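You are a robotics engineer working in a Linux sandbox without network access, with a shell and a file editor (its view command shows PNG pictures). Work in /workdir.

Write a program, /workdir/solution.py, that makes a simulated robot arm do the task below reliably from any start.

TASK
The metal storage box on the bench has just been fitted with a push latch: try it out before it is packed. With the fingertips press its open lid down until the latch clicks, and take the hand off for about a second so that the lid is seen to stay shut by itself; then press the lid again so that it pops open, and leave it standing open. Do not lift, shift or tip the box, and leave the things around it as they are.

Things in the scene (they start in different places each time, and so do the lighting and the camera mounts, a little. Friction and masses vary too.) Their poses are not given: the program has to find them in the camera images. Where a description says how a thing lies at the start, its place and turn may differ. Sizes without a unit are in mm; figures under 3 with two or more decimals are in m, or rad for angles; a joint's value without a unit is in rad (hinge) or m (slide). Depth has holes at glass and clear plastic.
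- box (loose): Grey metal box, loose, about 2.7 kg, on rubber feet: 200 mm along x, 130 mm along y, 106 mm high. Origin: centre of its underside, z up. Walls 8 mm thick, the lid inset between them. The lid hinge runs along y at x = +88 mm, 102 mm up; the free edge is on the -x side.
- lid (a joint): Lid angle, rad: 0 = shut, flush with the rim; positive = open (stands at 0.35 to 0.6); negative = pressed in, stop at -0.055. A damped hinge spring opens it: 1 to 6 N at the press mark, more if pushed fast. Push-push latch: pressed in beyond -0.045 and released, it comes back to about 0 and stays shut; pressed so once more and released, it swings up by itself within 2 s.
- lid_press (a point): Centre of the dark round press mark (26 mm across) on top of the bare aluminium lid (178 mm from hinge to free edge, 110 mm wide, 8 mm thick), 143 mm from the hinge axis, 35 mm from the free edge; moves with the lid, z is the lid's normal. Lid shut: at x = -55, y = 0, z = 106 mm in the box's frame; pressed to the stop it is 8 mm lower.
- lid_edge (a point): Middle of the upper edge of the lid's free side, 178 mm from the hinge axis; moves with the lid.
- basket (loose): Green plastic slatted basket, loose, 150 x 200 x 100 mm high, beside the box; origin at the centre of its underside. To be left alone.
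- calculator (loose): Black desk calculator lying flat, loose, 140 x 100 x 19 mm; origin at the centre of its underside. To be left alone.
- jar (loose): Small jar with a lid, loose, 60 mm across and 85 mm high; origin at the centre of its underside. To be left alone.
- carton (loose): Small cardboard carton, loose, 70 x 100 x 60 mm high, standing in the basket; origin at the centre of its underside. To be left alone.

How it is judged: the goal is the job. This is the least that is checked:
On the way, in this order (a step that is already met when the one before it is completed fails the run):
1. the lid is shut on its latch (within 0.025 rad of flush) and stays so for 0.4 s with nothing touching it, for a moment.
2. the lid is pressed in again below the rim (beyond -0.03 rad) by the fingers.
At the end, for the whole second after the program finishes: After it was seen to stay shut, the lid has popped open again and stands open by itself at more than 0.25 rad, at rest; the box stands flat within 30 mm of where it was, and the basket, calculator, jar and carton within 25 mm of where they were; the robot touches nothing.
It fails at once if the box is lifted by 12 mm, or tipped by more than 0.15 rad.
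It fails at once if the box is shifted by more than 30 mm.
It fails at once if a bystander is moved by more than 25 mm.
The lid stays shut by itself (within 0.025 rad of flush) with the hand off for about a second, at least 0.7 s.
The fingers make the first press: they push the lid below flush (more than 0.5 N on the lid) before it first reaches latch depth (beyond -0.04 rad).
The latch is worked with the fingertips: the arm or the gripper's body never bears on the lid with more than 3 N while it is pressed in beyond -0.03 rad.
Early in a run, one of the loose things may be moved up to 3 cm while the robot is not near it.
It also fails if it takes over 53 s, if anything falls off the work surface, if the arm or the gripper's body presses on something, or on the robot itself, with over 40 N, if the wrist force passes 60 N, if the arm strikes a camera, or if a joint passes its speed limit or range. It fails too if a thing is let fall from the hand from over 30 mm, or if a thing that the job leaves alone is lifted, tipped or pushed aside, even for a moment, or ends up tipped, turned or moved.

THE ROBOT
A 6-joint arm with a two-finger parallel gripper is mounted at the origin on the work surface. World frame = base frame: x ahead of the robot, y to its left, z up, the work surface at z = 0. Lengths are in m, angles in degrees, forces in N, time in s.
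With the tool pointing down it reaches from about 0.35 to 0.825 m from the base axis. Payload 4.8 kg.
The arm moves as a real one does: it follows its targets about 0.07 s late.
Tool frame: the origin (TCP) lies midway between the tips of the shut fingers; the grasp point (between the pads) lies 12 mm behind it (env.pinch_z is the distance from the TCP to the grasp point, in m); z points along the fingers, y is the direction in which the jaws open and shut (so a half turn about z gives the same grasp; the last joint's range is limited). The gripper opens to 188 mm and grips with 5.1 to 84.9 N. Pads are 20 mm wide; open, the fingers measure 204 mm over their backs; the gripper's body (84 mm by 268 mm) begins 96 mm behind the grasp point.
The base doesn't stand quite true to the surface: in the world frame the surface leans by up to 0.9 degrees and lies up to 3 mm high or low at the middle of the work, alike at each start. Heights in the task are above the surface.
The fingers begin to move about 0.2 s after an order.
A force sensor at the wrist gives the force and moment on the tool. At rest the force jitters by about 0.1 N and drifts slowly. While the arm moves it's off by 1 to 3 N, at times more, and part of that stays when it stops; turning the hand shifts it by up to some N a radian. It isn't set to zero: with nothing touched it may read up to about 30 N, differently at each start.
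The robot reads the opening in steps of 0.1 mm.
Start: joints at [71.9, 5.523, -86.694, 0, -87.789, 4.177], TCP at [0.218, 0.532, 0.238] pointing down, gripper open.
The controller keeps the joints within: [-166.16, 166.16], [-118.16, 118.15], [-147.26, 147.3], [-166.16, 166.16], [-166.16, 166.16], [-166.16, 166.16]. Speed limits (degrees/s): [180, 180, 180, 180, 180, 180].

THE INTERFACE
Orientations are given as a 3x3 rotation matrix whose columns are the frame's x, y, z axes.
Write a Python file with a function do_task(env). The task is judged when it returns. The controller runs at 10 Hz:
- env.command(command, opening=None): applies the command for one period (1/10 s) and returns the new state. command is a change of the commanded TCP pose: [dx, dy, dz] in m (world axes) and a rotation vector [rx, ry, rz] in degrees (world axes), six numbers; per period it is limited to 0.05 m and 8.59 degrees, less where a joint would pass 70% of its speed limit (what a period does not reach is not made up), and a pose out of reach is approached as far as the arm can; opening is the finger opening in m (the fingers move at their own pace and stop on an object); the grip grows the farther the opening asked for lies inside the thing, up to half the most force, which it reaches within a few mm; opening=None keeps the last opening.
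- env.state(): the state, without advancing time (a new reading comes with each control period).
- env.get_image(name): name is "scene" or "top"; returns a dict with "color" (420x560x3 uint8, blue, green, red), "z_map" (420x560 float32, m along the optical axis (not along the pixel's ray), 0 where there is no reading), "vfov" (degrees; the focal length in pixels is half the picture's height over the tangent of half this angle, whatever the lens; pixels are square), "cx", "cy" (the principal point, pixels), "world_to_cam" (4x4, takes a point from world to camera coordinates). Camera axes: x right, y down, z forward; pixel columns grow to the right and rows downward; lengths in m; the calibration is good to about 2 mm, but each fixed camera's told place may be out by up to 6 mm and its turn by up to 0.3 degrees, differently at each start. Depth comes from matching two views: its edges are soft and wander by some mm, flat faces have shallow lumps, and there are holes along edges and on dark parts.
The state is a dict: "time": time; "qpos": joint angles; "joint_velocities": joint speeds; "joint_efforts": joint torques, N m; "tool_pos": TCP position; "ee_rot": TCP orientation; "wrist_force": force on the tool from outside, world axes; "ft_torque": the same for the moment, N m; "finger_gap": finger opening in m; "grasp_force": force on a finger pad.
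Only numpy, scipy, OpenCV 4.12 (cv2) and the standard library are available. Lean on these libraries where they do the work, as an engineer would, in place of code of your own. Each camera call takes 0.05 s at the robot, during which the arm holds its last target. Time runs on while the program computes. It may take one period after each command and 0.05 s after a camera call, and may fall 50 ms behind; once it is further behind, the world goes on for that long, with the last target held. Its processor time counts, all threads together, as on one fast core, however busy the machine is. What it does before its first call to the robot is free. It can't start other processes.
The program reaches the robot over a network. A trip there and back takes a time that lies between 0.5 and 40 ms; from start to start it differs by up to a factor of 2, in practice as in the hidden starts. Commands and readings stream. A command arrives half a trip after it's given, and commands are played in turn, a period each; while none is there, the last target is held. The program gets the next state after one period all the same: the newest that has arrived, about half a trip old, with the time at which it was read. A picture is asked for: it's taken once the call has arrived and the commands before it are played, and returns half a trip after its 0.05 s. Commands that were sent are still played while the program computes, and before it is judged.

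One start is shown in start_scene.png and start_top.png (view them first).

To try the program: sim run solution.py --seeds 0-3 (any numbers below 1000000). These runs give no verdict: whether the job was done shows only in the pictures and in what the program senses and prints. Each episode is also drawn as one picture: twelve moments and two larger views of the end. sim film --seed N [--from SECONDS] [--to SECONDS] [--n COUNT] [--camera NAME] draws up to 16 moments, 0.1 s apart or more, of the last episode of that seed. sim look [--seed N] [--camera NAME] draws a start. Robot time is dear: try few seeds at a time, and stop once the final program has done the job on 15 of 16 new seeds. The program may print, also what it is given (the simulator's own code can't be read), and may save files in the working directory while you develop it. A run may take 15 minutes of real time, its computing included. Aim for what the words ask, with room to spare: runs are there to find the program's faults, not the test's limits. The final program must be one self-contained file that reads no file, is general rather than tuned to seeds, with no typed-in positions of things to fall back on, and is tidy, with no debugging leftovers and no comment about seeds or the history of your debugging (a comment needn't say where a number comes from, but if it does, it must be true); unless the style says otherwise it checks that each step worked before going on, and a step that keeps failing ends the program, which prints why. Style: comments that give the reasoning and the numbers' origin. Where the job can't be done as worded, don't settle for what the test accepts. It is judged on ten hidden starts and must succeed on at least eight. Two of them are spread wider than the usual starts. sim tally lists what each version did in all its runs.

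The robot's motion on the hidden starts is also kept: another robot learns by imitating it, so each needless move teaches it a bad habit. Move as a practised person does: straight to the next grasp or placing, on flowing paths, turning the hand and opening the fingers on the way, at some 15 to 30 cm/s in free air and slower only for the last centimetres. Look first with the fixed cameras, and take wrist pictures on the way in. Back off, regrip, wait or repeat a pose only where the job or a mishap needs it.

View /workdir/start_scene.png

View /workdir/start_top.png

```bash
cd /workdir; ls -la; sim --help; sim run --help; nproc; python3 -V
```

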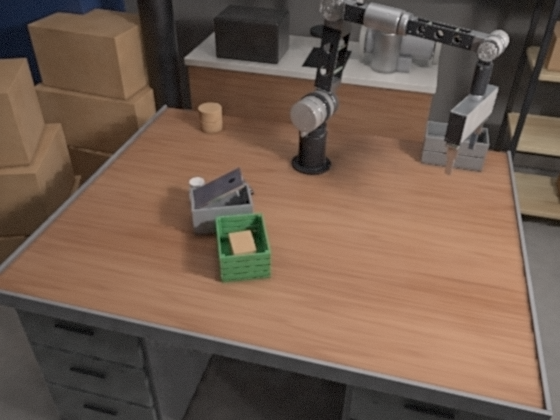

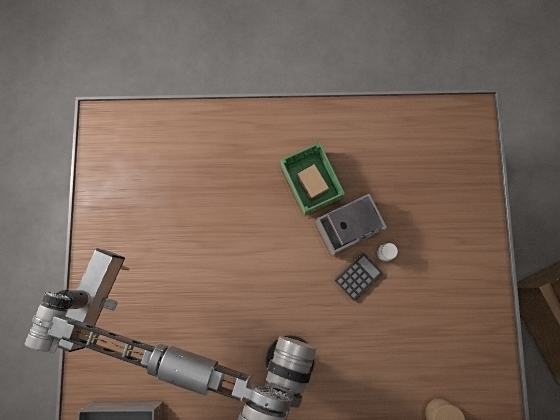

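```text
total 604
drwxr-xr-x  3 agent agent   4096 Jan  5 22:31 .
drwxr-xr-x 23 root  root    4096 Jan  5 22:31 ..
drwxr-xr-x  2 agent agent   4096 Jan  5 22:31 pics
-rw-r--r--  1 agent agent 305148 Jan  1  1970 start_scene.png
-rw-r--r--  1 agent agent 296741 Jan  1  1970 start_top.png
usage: sim [-h] {run,look,film,tally} ...

positional arguments:
  {run,look,film,tally}

options:
  -h, --help            show this help message and exit
usage: sim run [-h] [--seeds SEEDS] [--film] program

positional arguments:
  program

options:
  -h, --help     show this help message and exit
  --seeds SEEDS
  --film
4
Python 3.13.15
```

```bash
cd /workdir; mkdir -p data; cat > grab.py <<'E'
import numpy as np, pickle, hashlib
def do_task(env):
    d={'s':env.state(),'top':[env.get_image('top') for _ in range(3)],'scene':[env.get_image('scene') for _ in range(3)]}
    h=hashlib.md5(d['top'][0]['world_to_cam'].tobytes()).hexdigest()[:6]
    pickle.dump(d,open(f'/workdir/data/{h}.pkl','wb'))
    print(h,env.pinch_z,[a for a in dir(env) if a[0]!='_'])
    print(d['s'])
E
sim run grab.py --seeds 0-7; ls data pics; sim look --help; sim film --help
```

```text
seed 0: ran (1.71 s)
  peaks (forces smoothed over 0.04 s; joint_speed as a share of its limit): {'wrist_N': 0.04, 'joint_speed': 0.0}
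  printed:
    992799 0.0115 ['IKError', 'command', 'get_image', 'pinch_z', 'state']
    {'time': 0.0, 'qpos': array([ 71.86920854,   5.52652662, -86.70071792,   0.26545117,
           -87.58658424,   4.19547414]), 'joint_velocities': array([ 0.07777005, -0.06546781, -0.08734868, -0.02011356, -0.10739904,
            0.00182851]), 'joint_efforts': array([ 1.15230184e-02, -3.50360512e+01,  2.57453414e+01, -1.22928298e+00,
           -2.43746270e-01,  4.29870197e-03]), 'tool_pos': array([0.21702423, 0.53365977, 0.23812839]), 'ee_rot': array([[ 0.38005868,  0.92495618, -0.00338777],
           [ 0.92495783, -0.38004277,  0.0045288 ],
           [ 0.00290145, -0.00485476, -0.99998401]]), 'wrist_force': array([  4.27622396,   8.27606214, -13.86604989]), 'ft_torque': array([ 0.19714616, -0.25329817, -0.08939551]), 'grasp_force': 0.0, 'finger_gap': 0.188163}
seed 1: ran (1.66 s)
  peaks (forces smoothed over 0.04 s; joint_speed as a share of its limit): {'wrist_N': 0.04, 'joint_speed': 0.0}
  printed:
    5219da 0.0115 ['IKError', 'command', 'get_image', 'pinch_z', 'state']
    {'time': 0.0, 'qpos': array([ 71.8701013 ,   5.52734479, -86.70196296,   0.26456252,
           -87.58633205,   4.19783556]), 'joint_velocities': array([-0.00039892, -0.01036414, -0.07067659,  0.02222759,  0.1101208 ,
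            0.1004598 ]), 'joint_efforts': array([ 1.38304078e-02, -3.50500039e+01,  2.57506076e+01, -1.22770281e+00,
           -2.31988327e-01,  9.95117488e-03]), 'tool_pos': array([0.21701921, 0.5336548 , 0.2381093 ]), 'ee_rot': array([[ 0.38008183,  0.92494668, -0.00338295],
           [ 0.92494841, -0.38006611,  0.00449389],
           [ 0.00287086, -0.0048371 , -0.99998418]]), 'wrist_force': array([ 1.24823449, -7.84905746, -3.5744489 ]), 'ft_torque': array([-0.07716686,  0.03718072, -0.09462661]), 'grasp_force': 0.0, 'finger_gap': 0.188163}
seed 2: ran (1.67 s)
  peaks (forces smoothed over 0.04 s; joint_speed as a share of its limit): {'wrist_N': 0.04, 'joint_speed': 0.0}
  printed:
    9b2909 0.0115 ['IKError', 'command', 'get_image', 'pinch_z', 'state']
    {'time': 0.0, 'qpos': array([ 71.87130296,   5.52737535, -86.70138877,   0.26536792,
           -87.58730336,   4.19855179]), 'joint_velocities': array([-0.01449525, -0.08093984,  0.09773436,  0.0677168 ,  0.05534833,
           -0.08128946]), 'joint_efforts': array([ 1.15612427e-02, -3.50593832e+01,  2.57449256e+01, -1.22949510e+00,
           -2.42780785e-01, -7.62200390e-03]), 'tool_pos': array([0.21700235, 0.53365871, 0.23811364]), 'ee_rot': array([[ 0.38007447,  0.92494964, -0.00339872],
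           [ 0.92495146, -0.38005872,  0.0044911 ],
           [ 0.00286233, -0.0048506 , -0.99998414]]), 'wrist_force': array([ -0.31921118,  -3.02448652, -11.88862349]), 'ft_torque': array([ 0.10964668,  0.16012361, -0.04231173]), 'grasp_force': 0.0, 'finger_gap': 0.188163}
seed 3: ran (1.69 s)
  peaks (forces smoothed over 0.04 s; joint_speed as a share of its limit): {'wrist_N': 0.04, 'joint_speed': 0.0}
  printed:
    db04ee 0.0115 ['IKError', 'command', 'get_image', 'pinch_z', 'state']
    {'time': 0.0, 'qpos': array([ 71.87043709,   5.52721471, -86.70228046,   0.26526646,
           -87.58513048,   4.19736515]), 'joint_velocities': array([-0.03311102,  0.02618816,  0.03822193,  0.09021833, -0.03547613,
           -0.05474399]), 'joint_efforts': array([ 2.65565872e-03, -3.50751412e+01,  2.57425284e+01, -1.21755772e+00,
           -2.37759738e-01, -1.48331028e-03]), 'tool_pos': array([0.21701351, 0.53366278, 0.23810703]), 'ee_rot': array([[ 0.38006937,  0.92495178, -0.00338913],
           [ 0.92495348, -0.38005352,  0.00451451],
           [ 0.00288765, -0.00485062, -0.99998407]]), 'wrist_force': array([ 3.89395686, -0.03487436,  0.32611102]), 'ft_torque': array([-0.00557154, -0.05005488, -0.0213489 ]), 'grasp_force': 0.0, 'finger_gap': 0.188163}
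seed 4: ran (1.68 s)
  peaks (forces smoothed over 0.04 s; joint_speed as a share of its limit): {'wrist_N': 0.04, 'joint_speed': 0.0}
  printed:
    29437e 0.0115 ['IKError', 'command', 'get_image', 'pinch_z', 'state']
    {'time': 0.0, 'qpos': array([ 71.8703117 ,   5.52738238, -86.70164087,   0.26598231,
           -87.58614582,   4.19730429]), 'joint_velocities': array([ 0.00888974, -0.00352311, -0.00630107, -0.02352475, -0.06531828,
            0.02871733]), 'joint_efforts': array([ 9.70561171e-03, -3.50676389e+01,  2.57424808e+01, -1.22527556e+00,
           -2.52296547e-01, -5.78004501e-03]), 'tool_pos': array([0.2170096 , 0.53366162, 0.23811069]), 'ee_rot': array([[ 0.38007082,  0.92495112, -0.00340394],
           [ 0.92495291, -0.38005496,  0.00450939],
           [ 0.00287728, -0.00486237, -0.99998404]]), 'wrist_force': array([-9.66938787, -0.79124653, -2.93489321]), 'ft_torque': array([ 0.00971834,  0.30002228, -0.09781068]), 'grasp_force': 0.0, 'finger_gap': 0.188163}
seed 5: ran (1.69 s)
  peaks (forces smoothed over 0.04 s; joint_speed as a share of its limit): {'wrist_N': 0.04, 'joint_speed': 0.0}
  printed:
    706c5d 0.0115 ['IKError', 'command', 'get_image', 'pinch_z', 'state']
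    {'time': 0.0, 'qpos': array([ 71.87050434,   5.52643574, -86.70187301,   0.26390501,
           -87.58597622,   4.19618252]), 'joint_velocities': array([ 5.19600218e-02,  8.90079474e-02, -2.92581884e-02, -7.39588327e-02,
            2.16932874e-02,  5.12077472e-05]), 'joint_efforts': array([ 1.07580915e-02, -3.50871404e+01,  2.57318233e+01, -1.22037135e+00,
           -2.55152351e-01,  4.99629798e-03]), 'tool_pos': array([0.21702042, 0.53365788, 0.23811985]), 'ee_rot': array([[ 0.3800482 ,  0.92496056, -0.00336473],
           [ 0.92496215, -0.38003244,  0.00451277],
           [ 0.00289543, -0.00482732, -0.99998416]]), 'wrist_force': array([ 1.91761086, -9.74295524, -1.8964485 ]), 'ft_torque': array([-0.59182699, -0.19701546,  0.40402637]), 'grasp_force': 0.0, 'finger_gap': 0.188163}
seed 6: ran (1.68 s)
  peaks (forces smoothed over 0.04 s; joint_speed as a share of its limit): {'wrist_N': 0.04, 'joint_speed': 0.0}
  printed:
    584bed 0.0115 ['IKError', 'command', 'get_image', 'pinch_z', 'state']
    {'time': 0.0, 'qpos': array([ 71.86912834,   5.52628911, -86.70190525,   0.26488345,
           -87.58760005,   4.1983977 ]), 'joint_velocities': array([-0.03986428,  0.06716802,  0.03417888, -0.03245006, -0.04935919,
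            0.03715047]), 'joint_efforts': array([ 6.39693848e-03, -3.50687619e+01,  2.57442216e+01, -1.21530425e+00,
           -2.32597618e-01,  4.80049164e-03]), 'tool_pos': array([0.21702392, 0.53364446, 0.23812012]), 'ee_rot': array([[ 0.38010674,  0.92493642, -0.00338904],
           [ 0.92493818, -0.380091  ,  0.00449313],
           [ 0.00286771, -0.00484252, -0.99998416]]), 'wrist_force': array([-4.3436939 , 10.99523007,  1.22869461]), 'ft_torque': array([0.28981058, 0.09999848, 0.06398992]), 'grasp_force': 0.0, 'finger_gap': 0.188163}
seed 7: ran (1.67 s)
  peaks (forces smoothed over 0.04 s; joint_speed as a share of its limit): {'wrist_N': 0.04, 'joint_speed': 0.0}
  printed:
    050406 0.0115 ['IKError', 'command', 'get_image', 'pinch_z', 'state']
    {'time': 0.0, 'qpos': array([ 71.86945548,   5.52741283, -86.70209548,   0.26356216,
           -87.58613862,   4.19647163]), 'joint_velocities': array([-0.02383189, -0.0260206 ,  0.03182389,  0.03711222,  0.08058535,
           -0.06351226]), 'joint_efforts': array([ 9.42932440e-03, -3.50567654e+01,  2.57355973e+01, -1.20515684e+00,
           -2.50933814e-01, -1.47547858e-02]), 'tool_pos': array([0.21703147, 0.5336507 , 0.23810827]), 'ee_rot': array([[ 0.38006958,  0.92495177, -0.00336636],
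           [ 0.92495344, -0.38005393,  0.00448838],
           [ 0.00287213, -0.00481962, -0.99998426]]), 'wrist_force': array([ 2.30723015, -7.72551357,  0.862256  ]), 'ft_torque': array([-0.15715802, -0.05213512, -0.00423923]), 'grasp_force': 0.0, 'finger_gap': 0.188163}
8 run
data:
050406.pkl
29437e.pkl
5219da.pkl
584bed.pkl
706c5d.pkl
992799.pkl
9b2909.pkl
db04ee.pkl

pics:
usage: sim look [-h] [--seed SEED] [--camera CAMERA]

options:
  -h, --help       show this help message and exit
  --seed SEED
  --camera CAMERA
usage: sim film [-h] [--seed SEED] [--from START] [--to STOP] [--n N]
                [--camera CAMERA]

options:
  -h, --help       show this help message and exit
  --seed SEED
  --from START
  --to STOP
  --n N
  --camera CAMERA
```

```bash
cd /workdir; i=0; for h in 992799 5219da 9b2909 db04ee 29437e 706c5d 584bed 050406; do mv data/$h.pkl data/s$i.pkl; i=$((i+1)); done
cat > v.py <<'E'
import pickle,numpy as np,cv2
np.set_printoptions(precision=3,suppress=True)
def cloud(im):
    z=im['z_map'];h,w=z.shape;f=h/2/np.tan(np.radians(im['vfov'])/2)
    v,u=np.mgrid[:h,:w]
    P=np.stack([(u-im['cx'])/f*z,(v-im['cy'])/f*z,z],-1)
    T=np.linalg.inv(im['world_to_cam']);return P@T[:3,:3].T+T[:3,3]
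if __name__=='__main__':
  D=[pickle.load(open(f'data/s{i}.pkl','rb')) for i in range(8)]
  for c in('top','scene'):
    im=D[0][c][0];print(im['vfov'],im['cx'],im['cy'],np.linalg.inv(im['world_to_cam']),im.keys())
    cv2.imwrite(f'pics/all_{c}.png',np.vstack([np.hstack([D[i*4+j][c][0]['color'] for j in range(4)]) for i in range(2)]))
E
python3 v.py; ls pics . ; python3 -c "import matplotlib"
```

View /workdir/pics/all_top.png

View /workdir/pics/all_scene.png

```text
45.911916904552236 282.46926138318565 204.5901258552002 [[-0.007 -0.982  0.189  0.232]
 [-1.     0.009  0.009 -0.019]
 [-0.01  -0.189 -0.982  1.735]
 [ 0.     0.     0.     1.   ]] dict_keys(['color', 'z_map', 'vfov', 'cx', 'cy', 'world_to_cam'])
43.05302171455357 283.16554279769696 210.7560526795909 [[-0.267  0.587 -0.764  1.8  ]
 [ 0.964  0.177 -0.201  0.348]
 [ 0.017 -0.79  -0.613  1.155]
 [ 0.     0.     0.     1.   ]] dict_keys(['color', 'z_map', 'vfov', 'cx', 'cy', 'world_to_cam'])
.:
data
grab.py
pics
start_scene.png
start_top.png
v.py

pics:
all_scene.png
all_top.png
Traceback (most recent call last):
  File "<string>", line 1, in <module>
    import matplotlib
ModuleNotFoundError: No module named 'matplotlib'
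```

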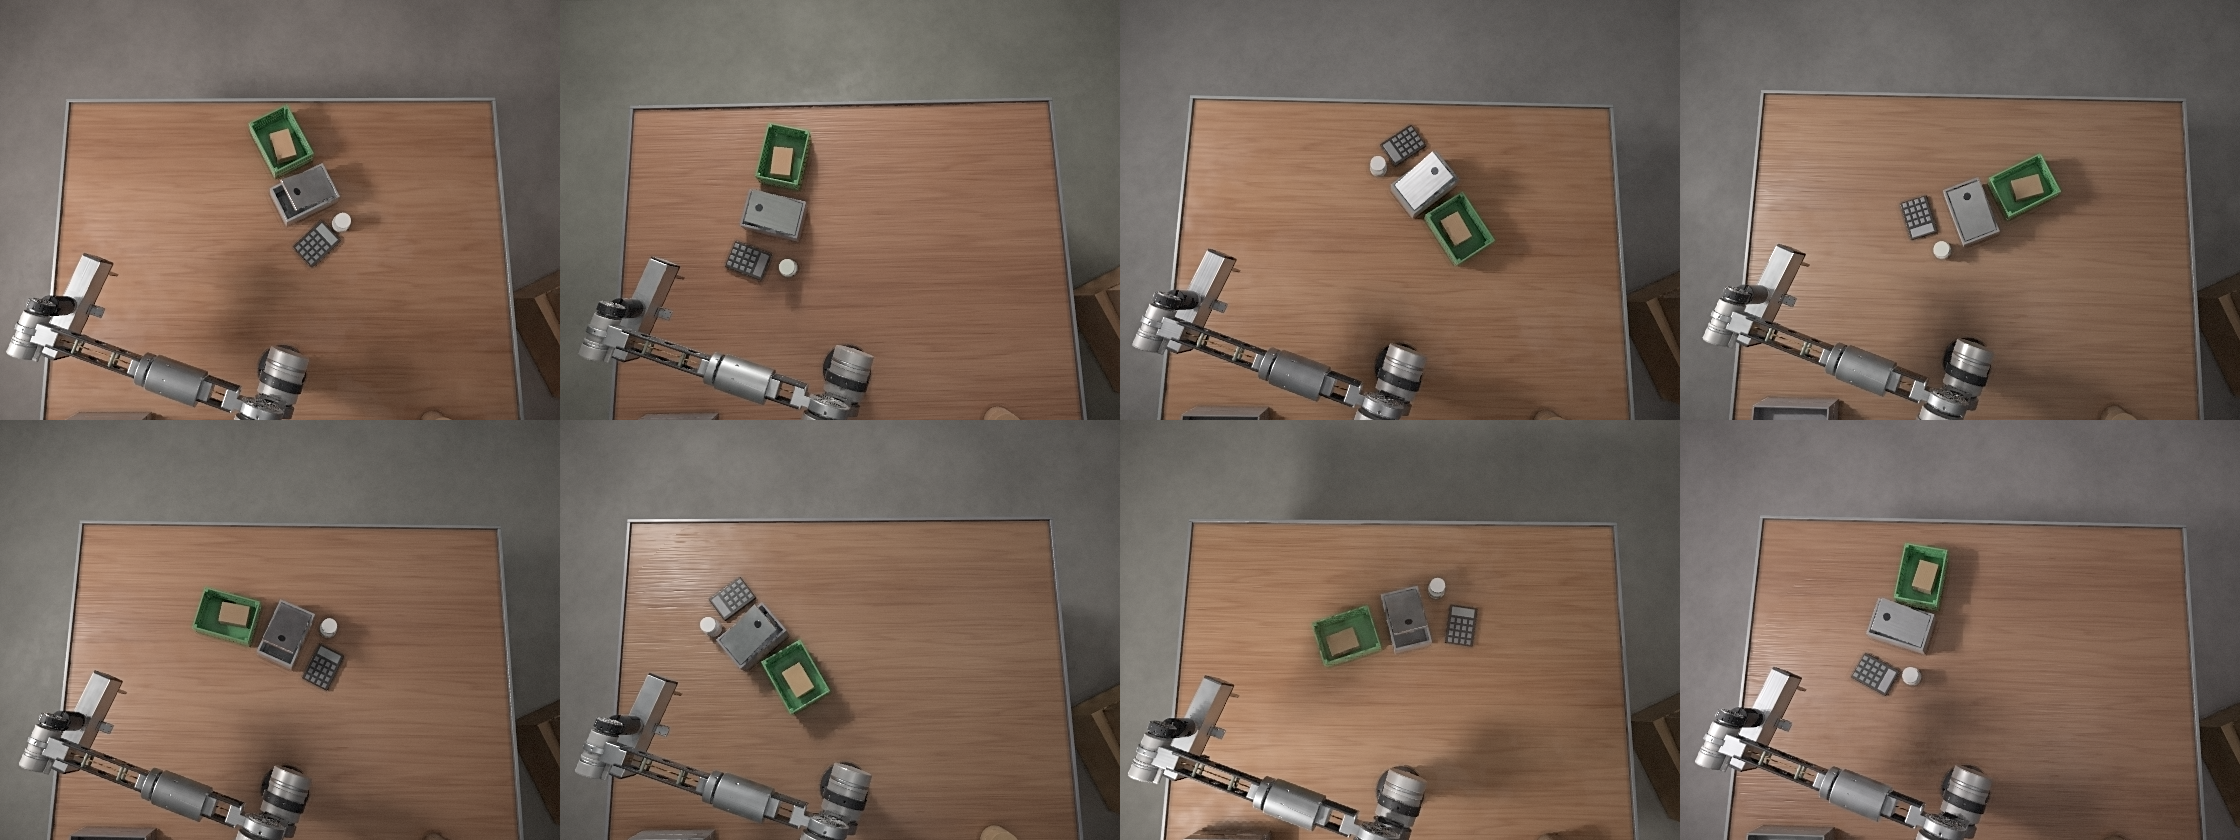

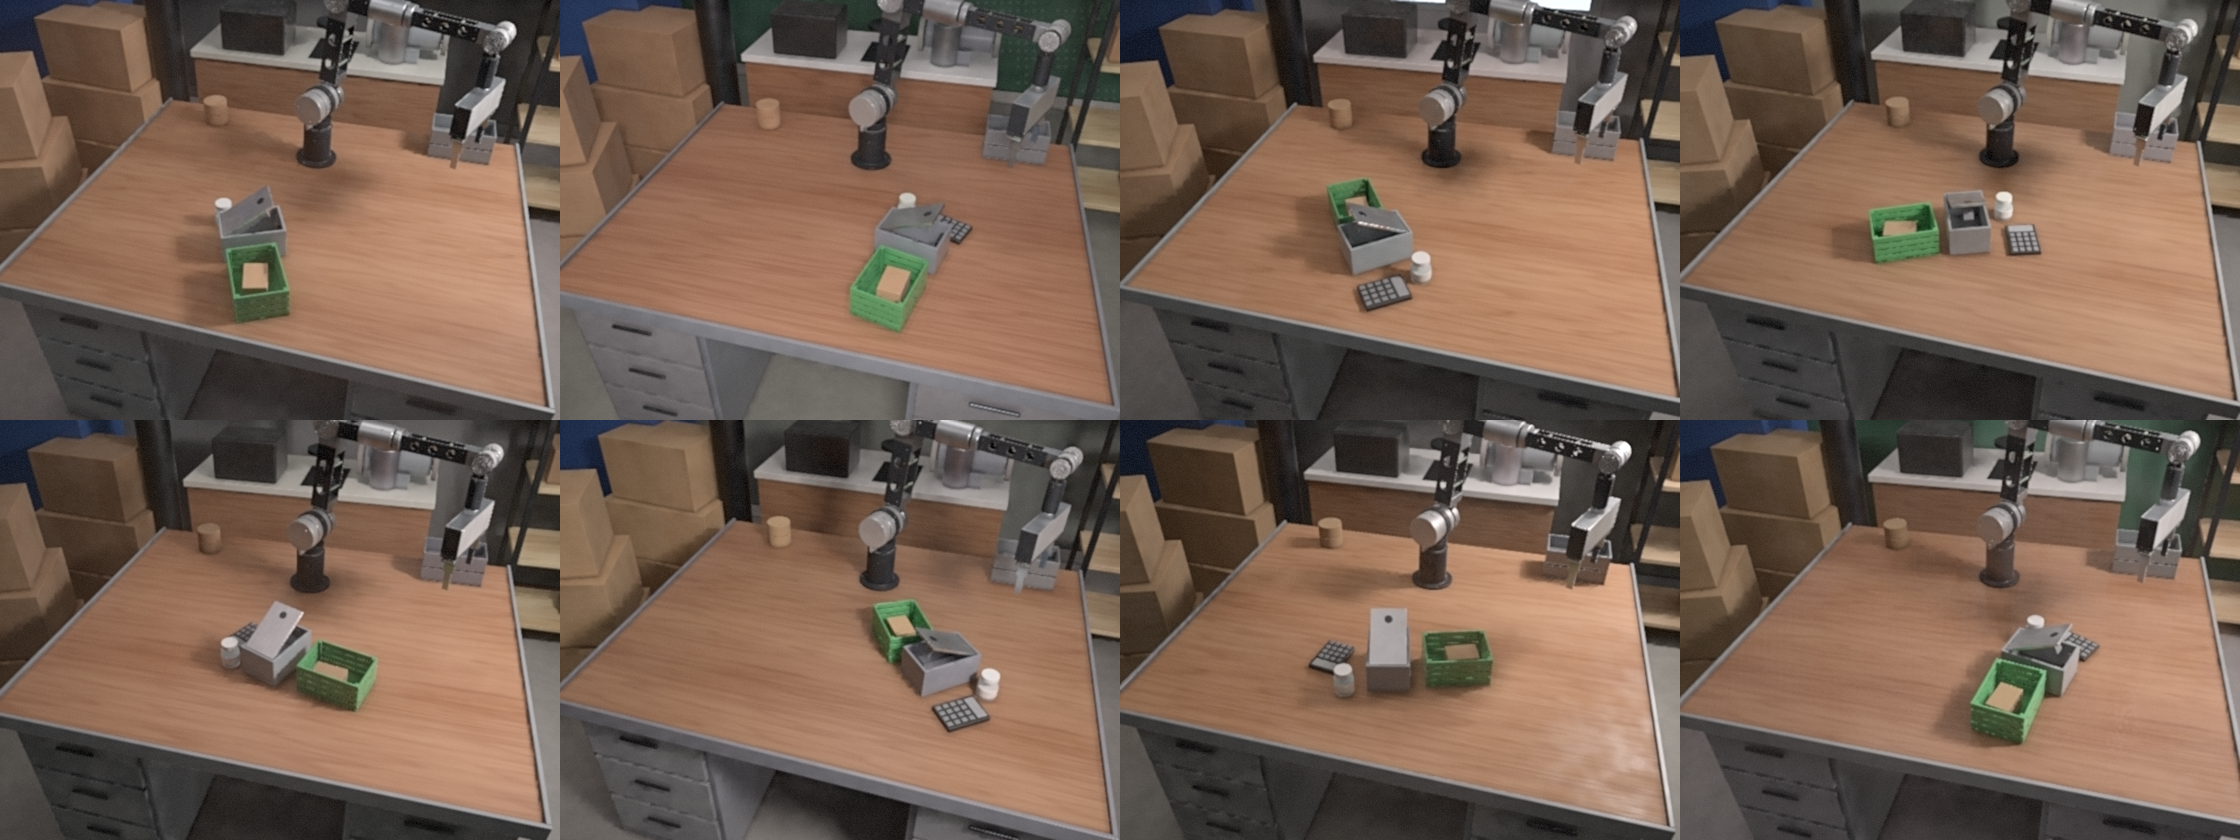

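```bash
cd /workdir; cat > v2.py <<'E'
from v import *
rows=[]
for i in range(8):
    d=pickle.load(open(f'data/s{i}.pkl','rb'))
    P=cloud(d['top'][0]); m=(P[...,2]>.125)&(P[...,2]<.22)&(P[...,0]>.35)&(abs(P[...,1])<.4)&(d['top'][0]['z_map']>0)
    c=np.median(P[m],0);c[2]=.11
    col=[]
    for cam in('top','scene'):
        im=d[cam][0];P=cloud(im);q=im['world_to_cam']@np.r_[c,1];f=210/np.tan(np.radians(im['vfov'])/2)
        u,v=int(q[0]/q[2]*f+im['cx']),int(q[1]/q[2]*f+im['cy'])
        s=np.s_[v-50:v+50,u-50:u+50]
        H=cv2.applyColorMap(np.clip((P[...,2]+.02)/.24*255,0,255).astype('u1'),cv2.COLORMAP_TURBO);H[im['z_map']==0]=0
        col+=[cv2.resize(x[s],(250,250),interpolation=cv2.INTER_NEAREST) for x in(im['color'],H)]
        t=(abs(P[...,2])<.025)&(im['z_map']>0)&(P[...,0]>.2)&(P[...,0]<.85)&(abs(P[...,1])<.55)
        A=np.c_[P[t][:,:2]-[.55,0],np.ones(t.sum())];k=np.linalg.lstsq(A,P[t][:,2],rcond=None)[0]
        print(i,cam,c,k*1000,np.std(A@k-P[t][:,2]), np.median(abs(im['z_map']-d[cam][1]['z_map'])[t]))
    rows.append(np.vstack(col))
cv2.imwrite('pics/d.png',np.hstack(rows))
E
python3 v2.py
```

View /workdir/pics/d.png

```text
0 top [ 0.586 -0.075  0.11 ] [ 1.146 12.706  1.423] 0.005644780466463287 0.004322171
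0 scene [ 0.586 -0.075  0.11 ] [-2.24  13.693 11.289] 0.003580801073054201 0.0042471886
1 top [0.519 0.26  0.11 ] [-0.009 17.089 -0.54 ] 0.005417770540280652 0.004420042
1 scene [0.519 0.26  0.11 ] [ 2.985 14.73  -4.955] 0.004734298320271124 0.0042348504
2 top [ 0.632 -0.08   0.11 ] [ 7.059 10.594  5.039] 0.005310559190798727 0.004376769
2 scene [ 0.632 -0.08   0.11 ] [ 5.921 15.147 -3.126] 0.0053514143872596615 0.0042823553
3 top [ 0.522 -0.006  0.11 ] [2.25  7.219 3.563] 0.005551113320576461 0.004421711
3 scene [ 0.522 -0.006  0.11 ] [ 1.923  7.204 -0.311] 0.0051343172934322995 0.0042134523
4 top [0.508 0.008 0.11 ] [-0.788 10.672 -3.163] 0.005904756373063683 0.0044761896
4 scene [0.508 0.008 0.11 ] [-0.718 11.674  7.704] 0.003789850817039917 0.0041149855
5 top [0.512 0.297 0.11 ] [ 1.031 13.043  0.335] 0.00537777416958016 0.0043827295
5 scene [0.512 0.297 0.11 ] [-2.201  9.366  6.275] 0.0038665827223121688 0.0041568875
6 top [ 0.572 -0.017  0.11 ] [3.83  6.026 4.139] 0.005483036880832374 0.0043579936
6 scene [ 0.572 -0.017  0.11 ] [ 2.24  10.776  1.839] 0.004473449493092385 0.00419569
7 top [0.543 0.241 0.11 ] [ 5.948 11.052  1.732] 0.0053439406652469315 0.0043649673
7 scene [0.543 0.241 0.11 ] [-0.449 12.705  3.021] 0.003922525642938055 0.0041546226
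```

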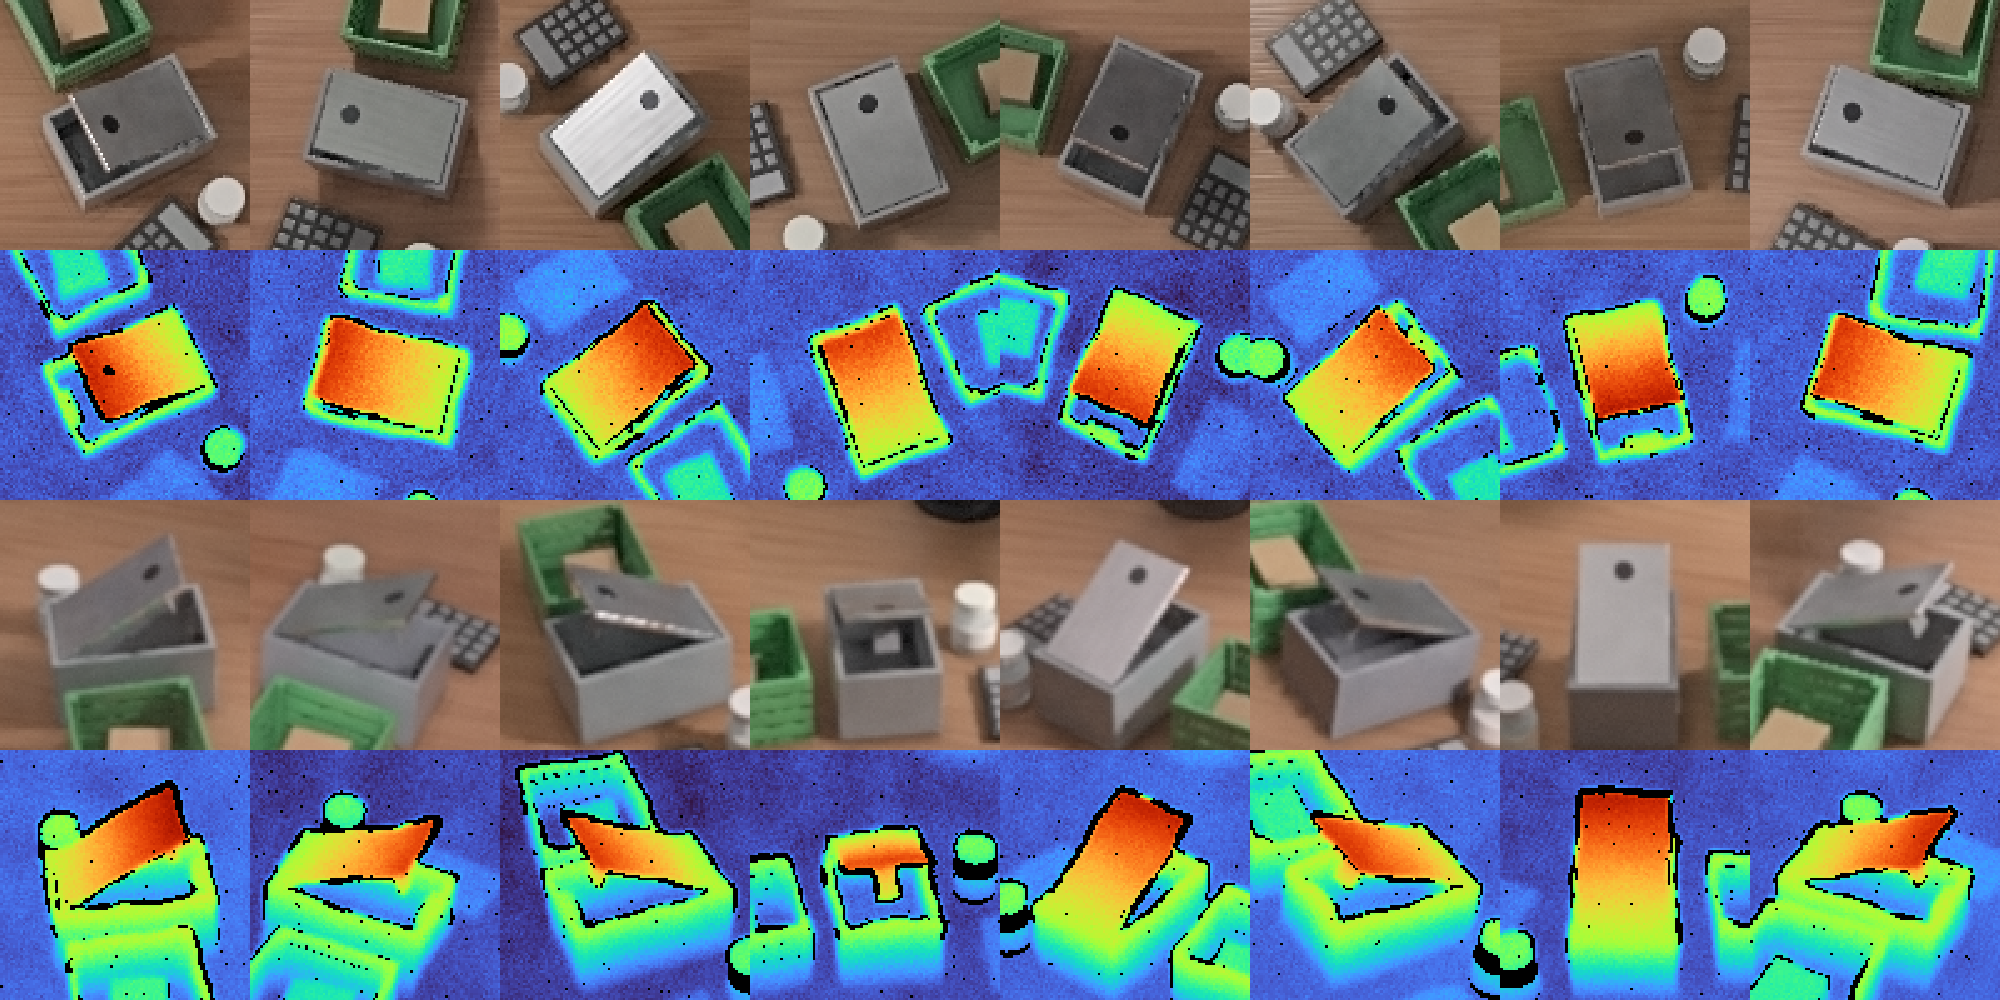

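```bash
cd /workdir; cat > percep.py <<'E'
"""Try out a box's push latch: press the lid shut, let go, press it open again.

The box is found by fitting its known shape to the depth pictures. The shut
fingertips then ride the press mark down its arc. The latch trips only 1.4 mm
above the lid's hard stop, far finer than the cameras resolve, so each press
goes on gently until the wrist feels that stop. The scene camera, which looks
in under the hand, confirms what each press did.

Units: m, rad, N, s.
"""
from dataclasses import dataclass, replace

import cv2
import numpy as np
from scipy import ndimage
from scipy.interpolate import BPoly, make_interp_spline
from scipy.optimize import least_squares
from scipy.spatial.transform import Rotation

# The box, from the task's description, in its own frame (hinge on the +x side).
HINGE = np.array([0.088, 0.0, 0.102])
LID_LENGTH, LID_WIDTH, LID_THICKNESS = 0.178, 0.110, 0.008
MARK_RADIUS = 0.143
RIM_HEIGHT = 0.106
STOP_ANGLE = -0.055
# Its four 8 mm walls (200 x 130 mm outside) as slabs: centres and half sizes.
WALL_CENTRES = np.array([[0.096, 0, 0.053], [-0.096, 0, 0.053],
                         [0, 0.061, 0.053], [0, -0.061, 0.053]])
WALL_HALVES = np.array([[0.004, 0.065, 0.053]] * 2 + [[0.100, 0.004, 0.053]] * 2)
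LID_HALF = np.array([LID_LENGTH, LID_WIDTH, LID_THICKNESS]) / 2

DEPTH_NOISE = 0.005  # scatter of the depth points measured on the bare bench
UP = np.array([0.0, 0.0, 1.0])


class StepFailed(Exception):
    """A step did not work, so the job cannot go on."""


@dataclass(frozen=True)
class Box:
    """Pose of the box in the world, and its lid's angle."""
    x: float
    y: float
    z: float
    yaw: float
    lid: float

    @property
    def origin(self):
        return np.array([self.x, self.y, self.z])

    @property
    def axes(self):
        return Rotation.from_euler("z", self.yaw).as_matrix()

    @property
    def hinge(self):
        return self.origin + self.axes @ HINGE

    def lid_axes(self, angle):
        """Lid frame: x from the free edge to the hinge, z the lid's normal."""
        return Rotation.from_euler("ZY", [self.yaw, angle]).as_matrix()

    def mark(self, angle):
        """Where the press mark is with the lid at this angle."""
        return self.hinge + self.lid_axes(angle) @ [-MARK_RADIUS, 0, LID_THICKNESS / 2]


# ---------------------------------------------------------------- seeing

def thin(points, count):
    """An evenly spread subset, to keep a fit within a control period."""
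    return points[np.linspace(0, len(points) - 1, min(count, len(points))).astype(int)]


def fit_plane(points):
    """Robust (a, b, c) of z = a x + b y + c, and the median distance from it."""
    design = np.c_[points[:, :2], np.ones(len(points))]
    start = np.linalg.lstsq(design, points[:, 2], rcond=None)[0]
    fit = least_squares(lambda k: design @ k - points[:, 2], start, jac=lambda k: design.copy(),
                        loss="cauchy", f_scale=DEPTH_NOISE)
    return fit.x, np.median(np.abs(fit.fun))


class View:
    """One depth picture as world points, without the hand and the basket."""

    def __init__(self, image, state):
        depth = image["z_map"]
        focal = depth.shape[0] / 2 / np.tan(np.radians(image["vfov"]) / 2)
        rows, cols = np.indices(depth.shape, sparse=True)
        in_camera = np.dstack([(cols - image["cx"]) / focal * depth,
                               (rows - image["cy"]) / focal * depth, depth])
        to_world = np.linalg.inv(image["world_to_cam"])
        self.eye = to_world[:3, 3]
        self.grid = cv2.transform(in_camera, to_world[:3])

        # The basket is as high as the box and stands close by: drop it by colour.
        hsv = cv2.cvtColor(image["color"], cv2.COLOR_BGR2HSV)
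        green = cv2.inRange(hsv, (40, 80, 0), (85, 255, 255)) > 0
        # The shut fingers, and the 84 x 268 mm body that begins 108 mm behind
        # their tips, each grown by some 15 mm for camera error and soft edges.
        rot = state["ee_rot"]
        x, y, z = cv2.split(cv2.transform(self.grid, np.c_[rot.T, -rot.T @ state["tool_pos"]]))
        fingers = (np.abs(x) < 0.028) & (np.abs(y) < 0.032) & (z < 0.012)
        body = (np.abs(x) < 0.057) & (np.abs(y) < 0.150) & (z < -0.090)
        self.valid = (depth > 0) & ~(green | fingers | body)

    def near(self, xy, radius):
        """The points within a radius of a place on the bench."""
        square = (self.grid[..., 0] - xy[0]) ** 2 + (self.grid[..., 1] - xy[1]) ** 2
        return self.grid[self.valid & (square < radius ** 2)]

    def bench(self, xy, radius):
        """Plane of the bench around a place, as this camera sees it."""
        points = self.near(xy, radius)
        # The bench's lean and the camera's error together stay within 30 mm.
        return fit_plane(thin(points[np.abs(points[:, 2]) < 0.03], 1000))[0]


def spot_box(view):
    """Rough box pose from above: the open lid is the only lid-sized ramp."""
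    a, b, c = view.bench((0.0, 0.0), 0.825)  # all that the arm can reach
    height = view.grid[..., 2] - (a * view.grid[..., 0] + b * view.grid[..., 1] + c)
    # Cut clear of the rim; the free edge stands 0.205 m up at the most.
    cut = RIM_HEIGHT + 3 * DEPTH_NOISE
    labels, _ = ndimage.label(ndimage.binary_opening(view.valid & (height > cut) & (height < 0.225)))
    found = []
    for label in np.flatnonzero(np.bincount(labels.ravel())[1:] > 200) + 1:
        points = np.c_[view.grid[labels == label][:, :2], height[labels == label]]
        plane, roughness = fit_plane(points)
        angle = np.arctan(np.hypot(*plane[:2]))
        yaw = np.arctan2(-plane[1], -plane[0])  # downhill, towards the hinge
        width = np.ptp(np.percentile(points[:, :2] @ [-np.sin(yaw), np.cos(yaw)], [1, 99]))
        if 0.2 < angle < 0.75 and roughness < 1.5 * DEPTH_NOISE and abs(width - LID_WIDTH) < 0.035:
            middle = points.mean(axis=0)
            downhill = (middle[2] - RIM_HEIGHT) / np.tan(angle) - HINGE[0]
            x, y = middle[:2] + downhill * np.array([np.cos(yaw), np.sin(yaw)])
            found.append((len(points), Box(x, y, a * x + b * y + c, yaw, angle)))
    if not found:
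        raise StepFailed("no open lid is in sight")
    return max(found, key=lambda entry: entry[0])[1]


def slab_distance(points, eye, half):
    """Distance to the faces of a slab that face the eye, all in the slab's frame."""
    outside = np.maximum(np.abs(points) - half, 0) ** 2
    off_face = (points - np.sign(eye) * half) ** 2
    return np.sqrt(np.abs(outside.sum(axis=-1) + (off_face - outside).min(axis=-1)))


def lid_distance(box, points, eye):
    axes = box.lid_axes(box.lid)
    centre = box.hinge - axes[:, 0] * LID_LENGTH / 2
    return slab_distance((points - centre) @ axes, (eye - centre) @ axes, LID_HALF)


def wall_distance(box, points, eye):
    axes, centres = box.axes, WALL_CENTRES[:, None]
    return slab_distance((points - box.origin) @ axes - centres,
                         (eye - box.origin) @ axes - centres, WALL_HALVES[:, None]).min(axis=0)


def fit_box(view, guess):
    """Fit place, turn and lid angle to one view; None if the shape does not match."""
    z = view.bench(guess.origin, 0.25) @ [guess.x, guess.y, 1]
    # Half the box's diagonal (0.12), plus the 0.03 it may have been moved, plus
    # camera error; from above the calculator up to the lid's highest edge.
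    around = view.near(guess.origin, 0.165)
    around = around[(around[:, 2] > z + 0.035) & (around[:, 2] < z + 0.22)]

    def misfit(pose, points):
        box = Box(pose[0], pose[1], z, pose[2], pose[3])
        return np.minimum(wall_distance(box, points, view.eye), lid_distance(box, points, view.eye))

    # A lenient pass pulls in a guess that is 3 cm off, a strict one then
    # settles it without the neighbours' points.
    pose = np.array([guess.x, guess.y, guess.yaw, guess.lid])
    for reach, count in ((0.05, 300), (0.02, 700)):
        points = thin(around[misfit(pose, around) < reach], count)
        if len(points) < 200:
            return None
        fit = least_squares(misfit, pose, args=(points,), loss="cauchy", f_scale=reach / 4,
                            x_scale=[1, 1, 10, 10], ftol=1e-3, max_nfev=15)
        pose = fit.x
    if np.median(fit.fun) > DEPTH_NOISE:
        return None
    return Box(pose[0], pose[1], z, pose[2], pose[3])
E
cat > t.py <<'E'
from percep import *
import pickle,time,dataclasses as dc
np.set_printoptions(precision=3,suppress=True,linewidth=200)
A=lambda b:np.array(dc.astuple(b)) if b else np.full(5,np.nan)
rng=np.random.default_rng(0)
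def draw(im,b):
    f=210/np.tan(np.radians(im['vfov'])/2)
    def pr(p):
        q=im['world_to_cam']@np.r_[p,1];return np.array([q[0]/q[2]*f+im['cx'],q[1]/q[2]*f+im['cy']])
    u,v=pr(b.origin+[0,0,.1]).astype(int)-50
    o=cv2.resize(im['color'][v:v+100,u:u+100],None,fx=4,fy=4,interpolation=cv2.INTER_CUBIC)
    P=lambda p:tuple(((pr(p)-[u,v]+.5)*4).astype(int).tolist())
    cv2.circle(o,P(b.mark(b.lid)),3,(0,0,255),-1)
    cv2.polylines(o,[np.array([P(b.origin+b.axes@[x*.1,y*.065,.106]) for x,y in((1,1),(1,-1),(-1,-1),(-1,1))])],True,(0,255,255))
    cv2.polylines(o,[np.array([P(b.hinge+b.lid_axes(b.lid)@[x*.178,y*.055,.004]) for x,y in((0,1),(0,-1),(-1,-1),(-1,1))])],True,(255,255,0))
    return o
if __name__=='__main__':
  T=[]
  for i in range(8):
    d=pickle.load(open(f'data/s{i}.pkl','rb'))
    t0=time.process_time();vt=View(d['top'][0],d['s']);vs=View(d['scene'][0],d['s']);t1=time.process_time()
    g=spot_box(vt);t2=time.process_time();bt=fit_box(vt,g);bs=fit_box(vs,bt);t3=time.process_time()
    print(i,A(bt),'guess',A(g)-A(bt),'scene',A(bs)-A(bt),np.array([t1-t0,t2-t1,t3-t2]))
    v2=View(d['scene'][2],d['s']);E=[]
    for a in np.arange(12)*np.pi/6:
        E.append(A(fit_box(v2,replace(bs,x=bs.x+.035*np.cos(a),y=bs.y+.035*np.sin(a),yaw=bs.yaw+rng.uniform(-.2,.2))))-A(bs))
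    print('    ',np.abs(E).max(0))
    T.append(np.vstack([draw(d['top'][0],bt),draw(d['scene'][0],bs)]))
  cv2.imwrite('pics/d.png',np.vstack([np.hstack(T[:4]),np.hstack(T[4:])]))
E
python3 t.py
```

View /workdir/pics/d.png

```text
0 [ 0.593 -0.078  0.001 -1.104  0.53 ] guess [-0.005 -0.002 -0.001  0.052  0.003] scene [-0.014  0.007  0.01  -0.02   0.024] [0.051 0.031 0.079]
     [0.001 0.001 0.001 0.009 0.005]
1 [ 0.523  0.252  0.004 -1.801  0.477] guess [-0.004  0.001 -0.    -0.045 -0.015] scene [ 0.001 -0.011 -0.005 -0.018 -0.025] [0.047 0.025 0.055]
     [0.001 0.001 0.001 0.011 0.013]
2 [ 0.637 -0.078  0.005  2.228  0.512] guess [-0.009  0.001 -0.001 -0.059 -0.022] scene [-0.016  0.007 -0.01   0.004 -0.022] [0.049 0.023 0.072]
     [0.001 0.001 0.001 0.012 0.016]
3 [ 0.515 -0.011  0.004 -2.75   0.448] guess [-0.     0.003 -0.     0.044 -0.011] scene [-0.009  0.007 -0.003  0.013 -0.025] [0.036 0.023 0.062]
     [0.001 0.001 0.001 0.02  0.012]
4 [ 0.523  0.008 -0.003 -0.386  0.502] guess [ 0.001 -0.006 -0.001 -0.041 -0.011] scene [-0.001 -0.005  0.013 -0.008 -0.025] [0.046 0.025 0.057]
     [0.    0.    0.001 0.016 0.025]
5 [0.508 0.311 0.004 2.271 0.414] guess [-0.001 -0.007 -0.001 -0.037  0.009] scene [-0.002 -0.009  0.006  0.014  0.016] [0.035 0.023 0.061]
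     [0.001 0.001 0.001 0.02  0.021]
6 [ 0.577 -0.022  0.004  0.227  0.559] guess [-0.001  0.005 -0.001  0.03   0.003] scene [ 0.005  0.002 -0.001  0.006 -0.003] [0.035 0.024 0.062]
     [0.002 0.004 0.001 0.031 0.009]
7 [ 0.548  0.233  0.004 -1.826  0.483] guess [-0.008 -0.004 -0.    -0.083 -0.034] scene [-0.013  0.004  0.003 -0.018 -0.02 ] [0.043 0.028 0.073]
     [0.001 0.001 0.001 0.01  0.011]
```

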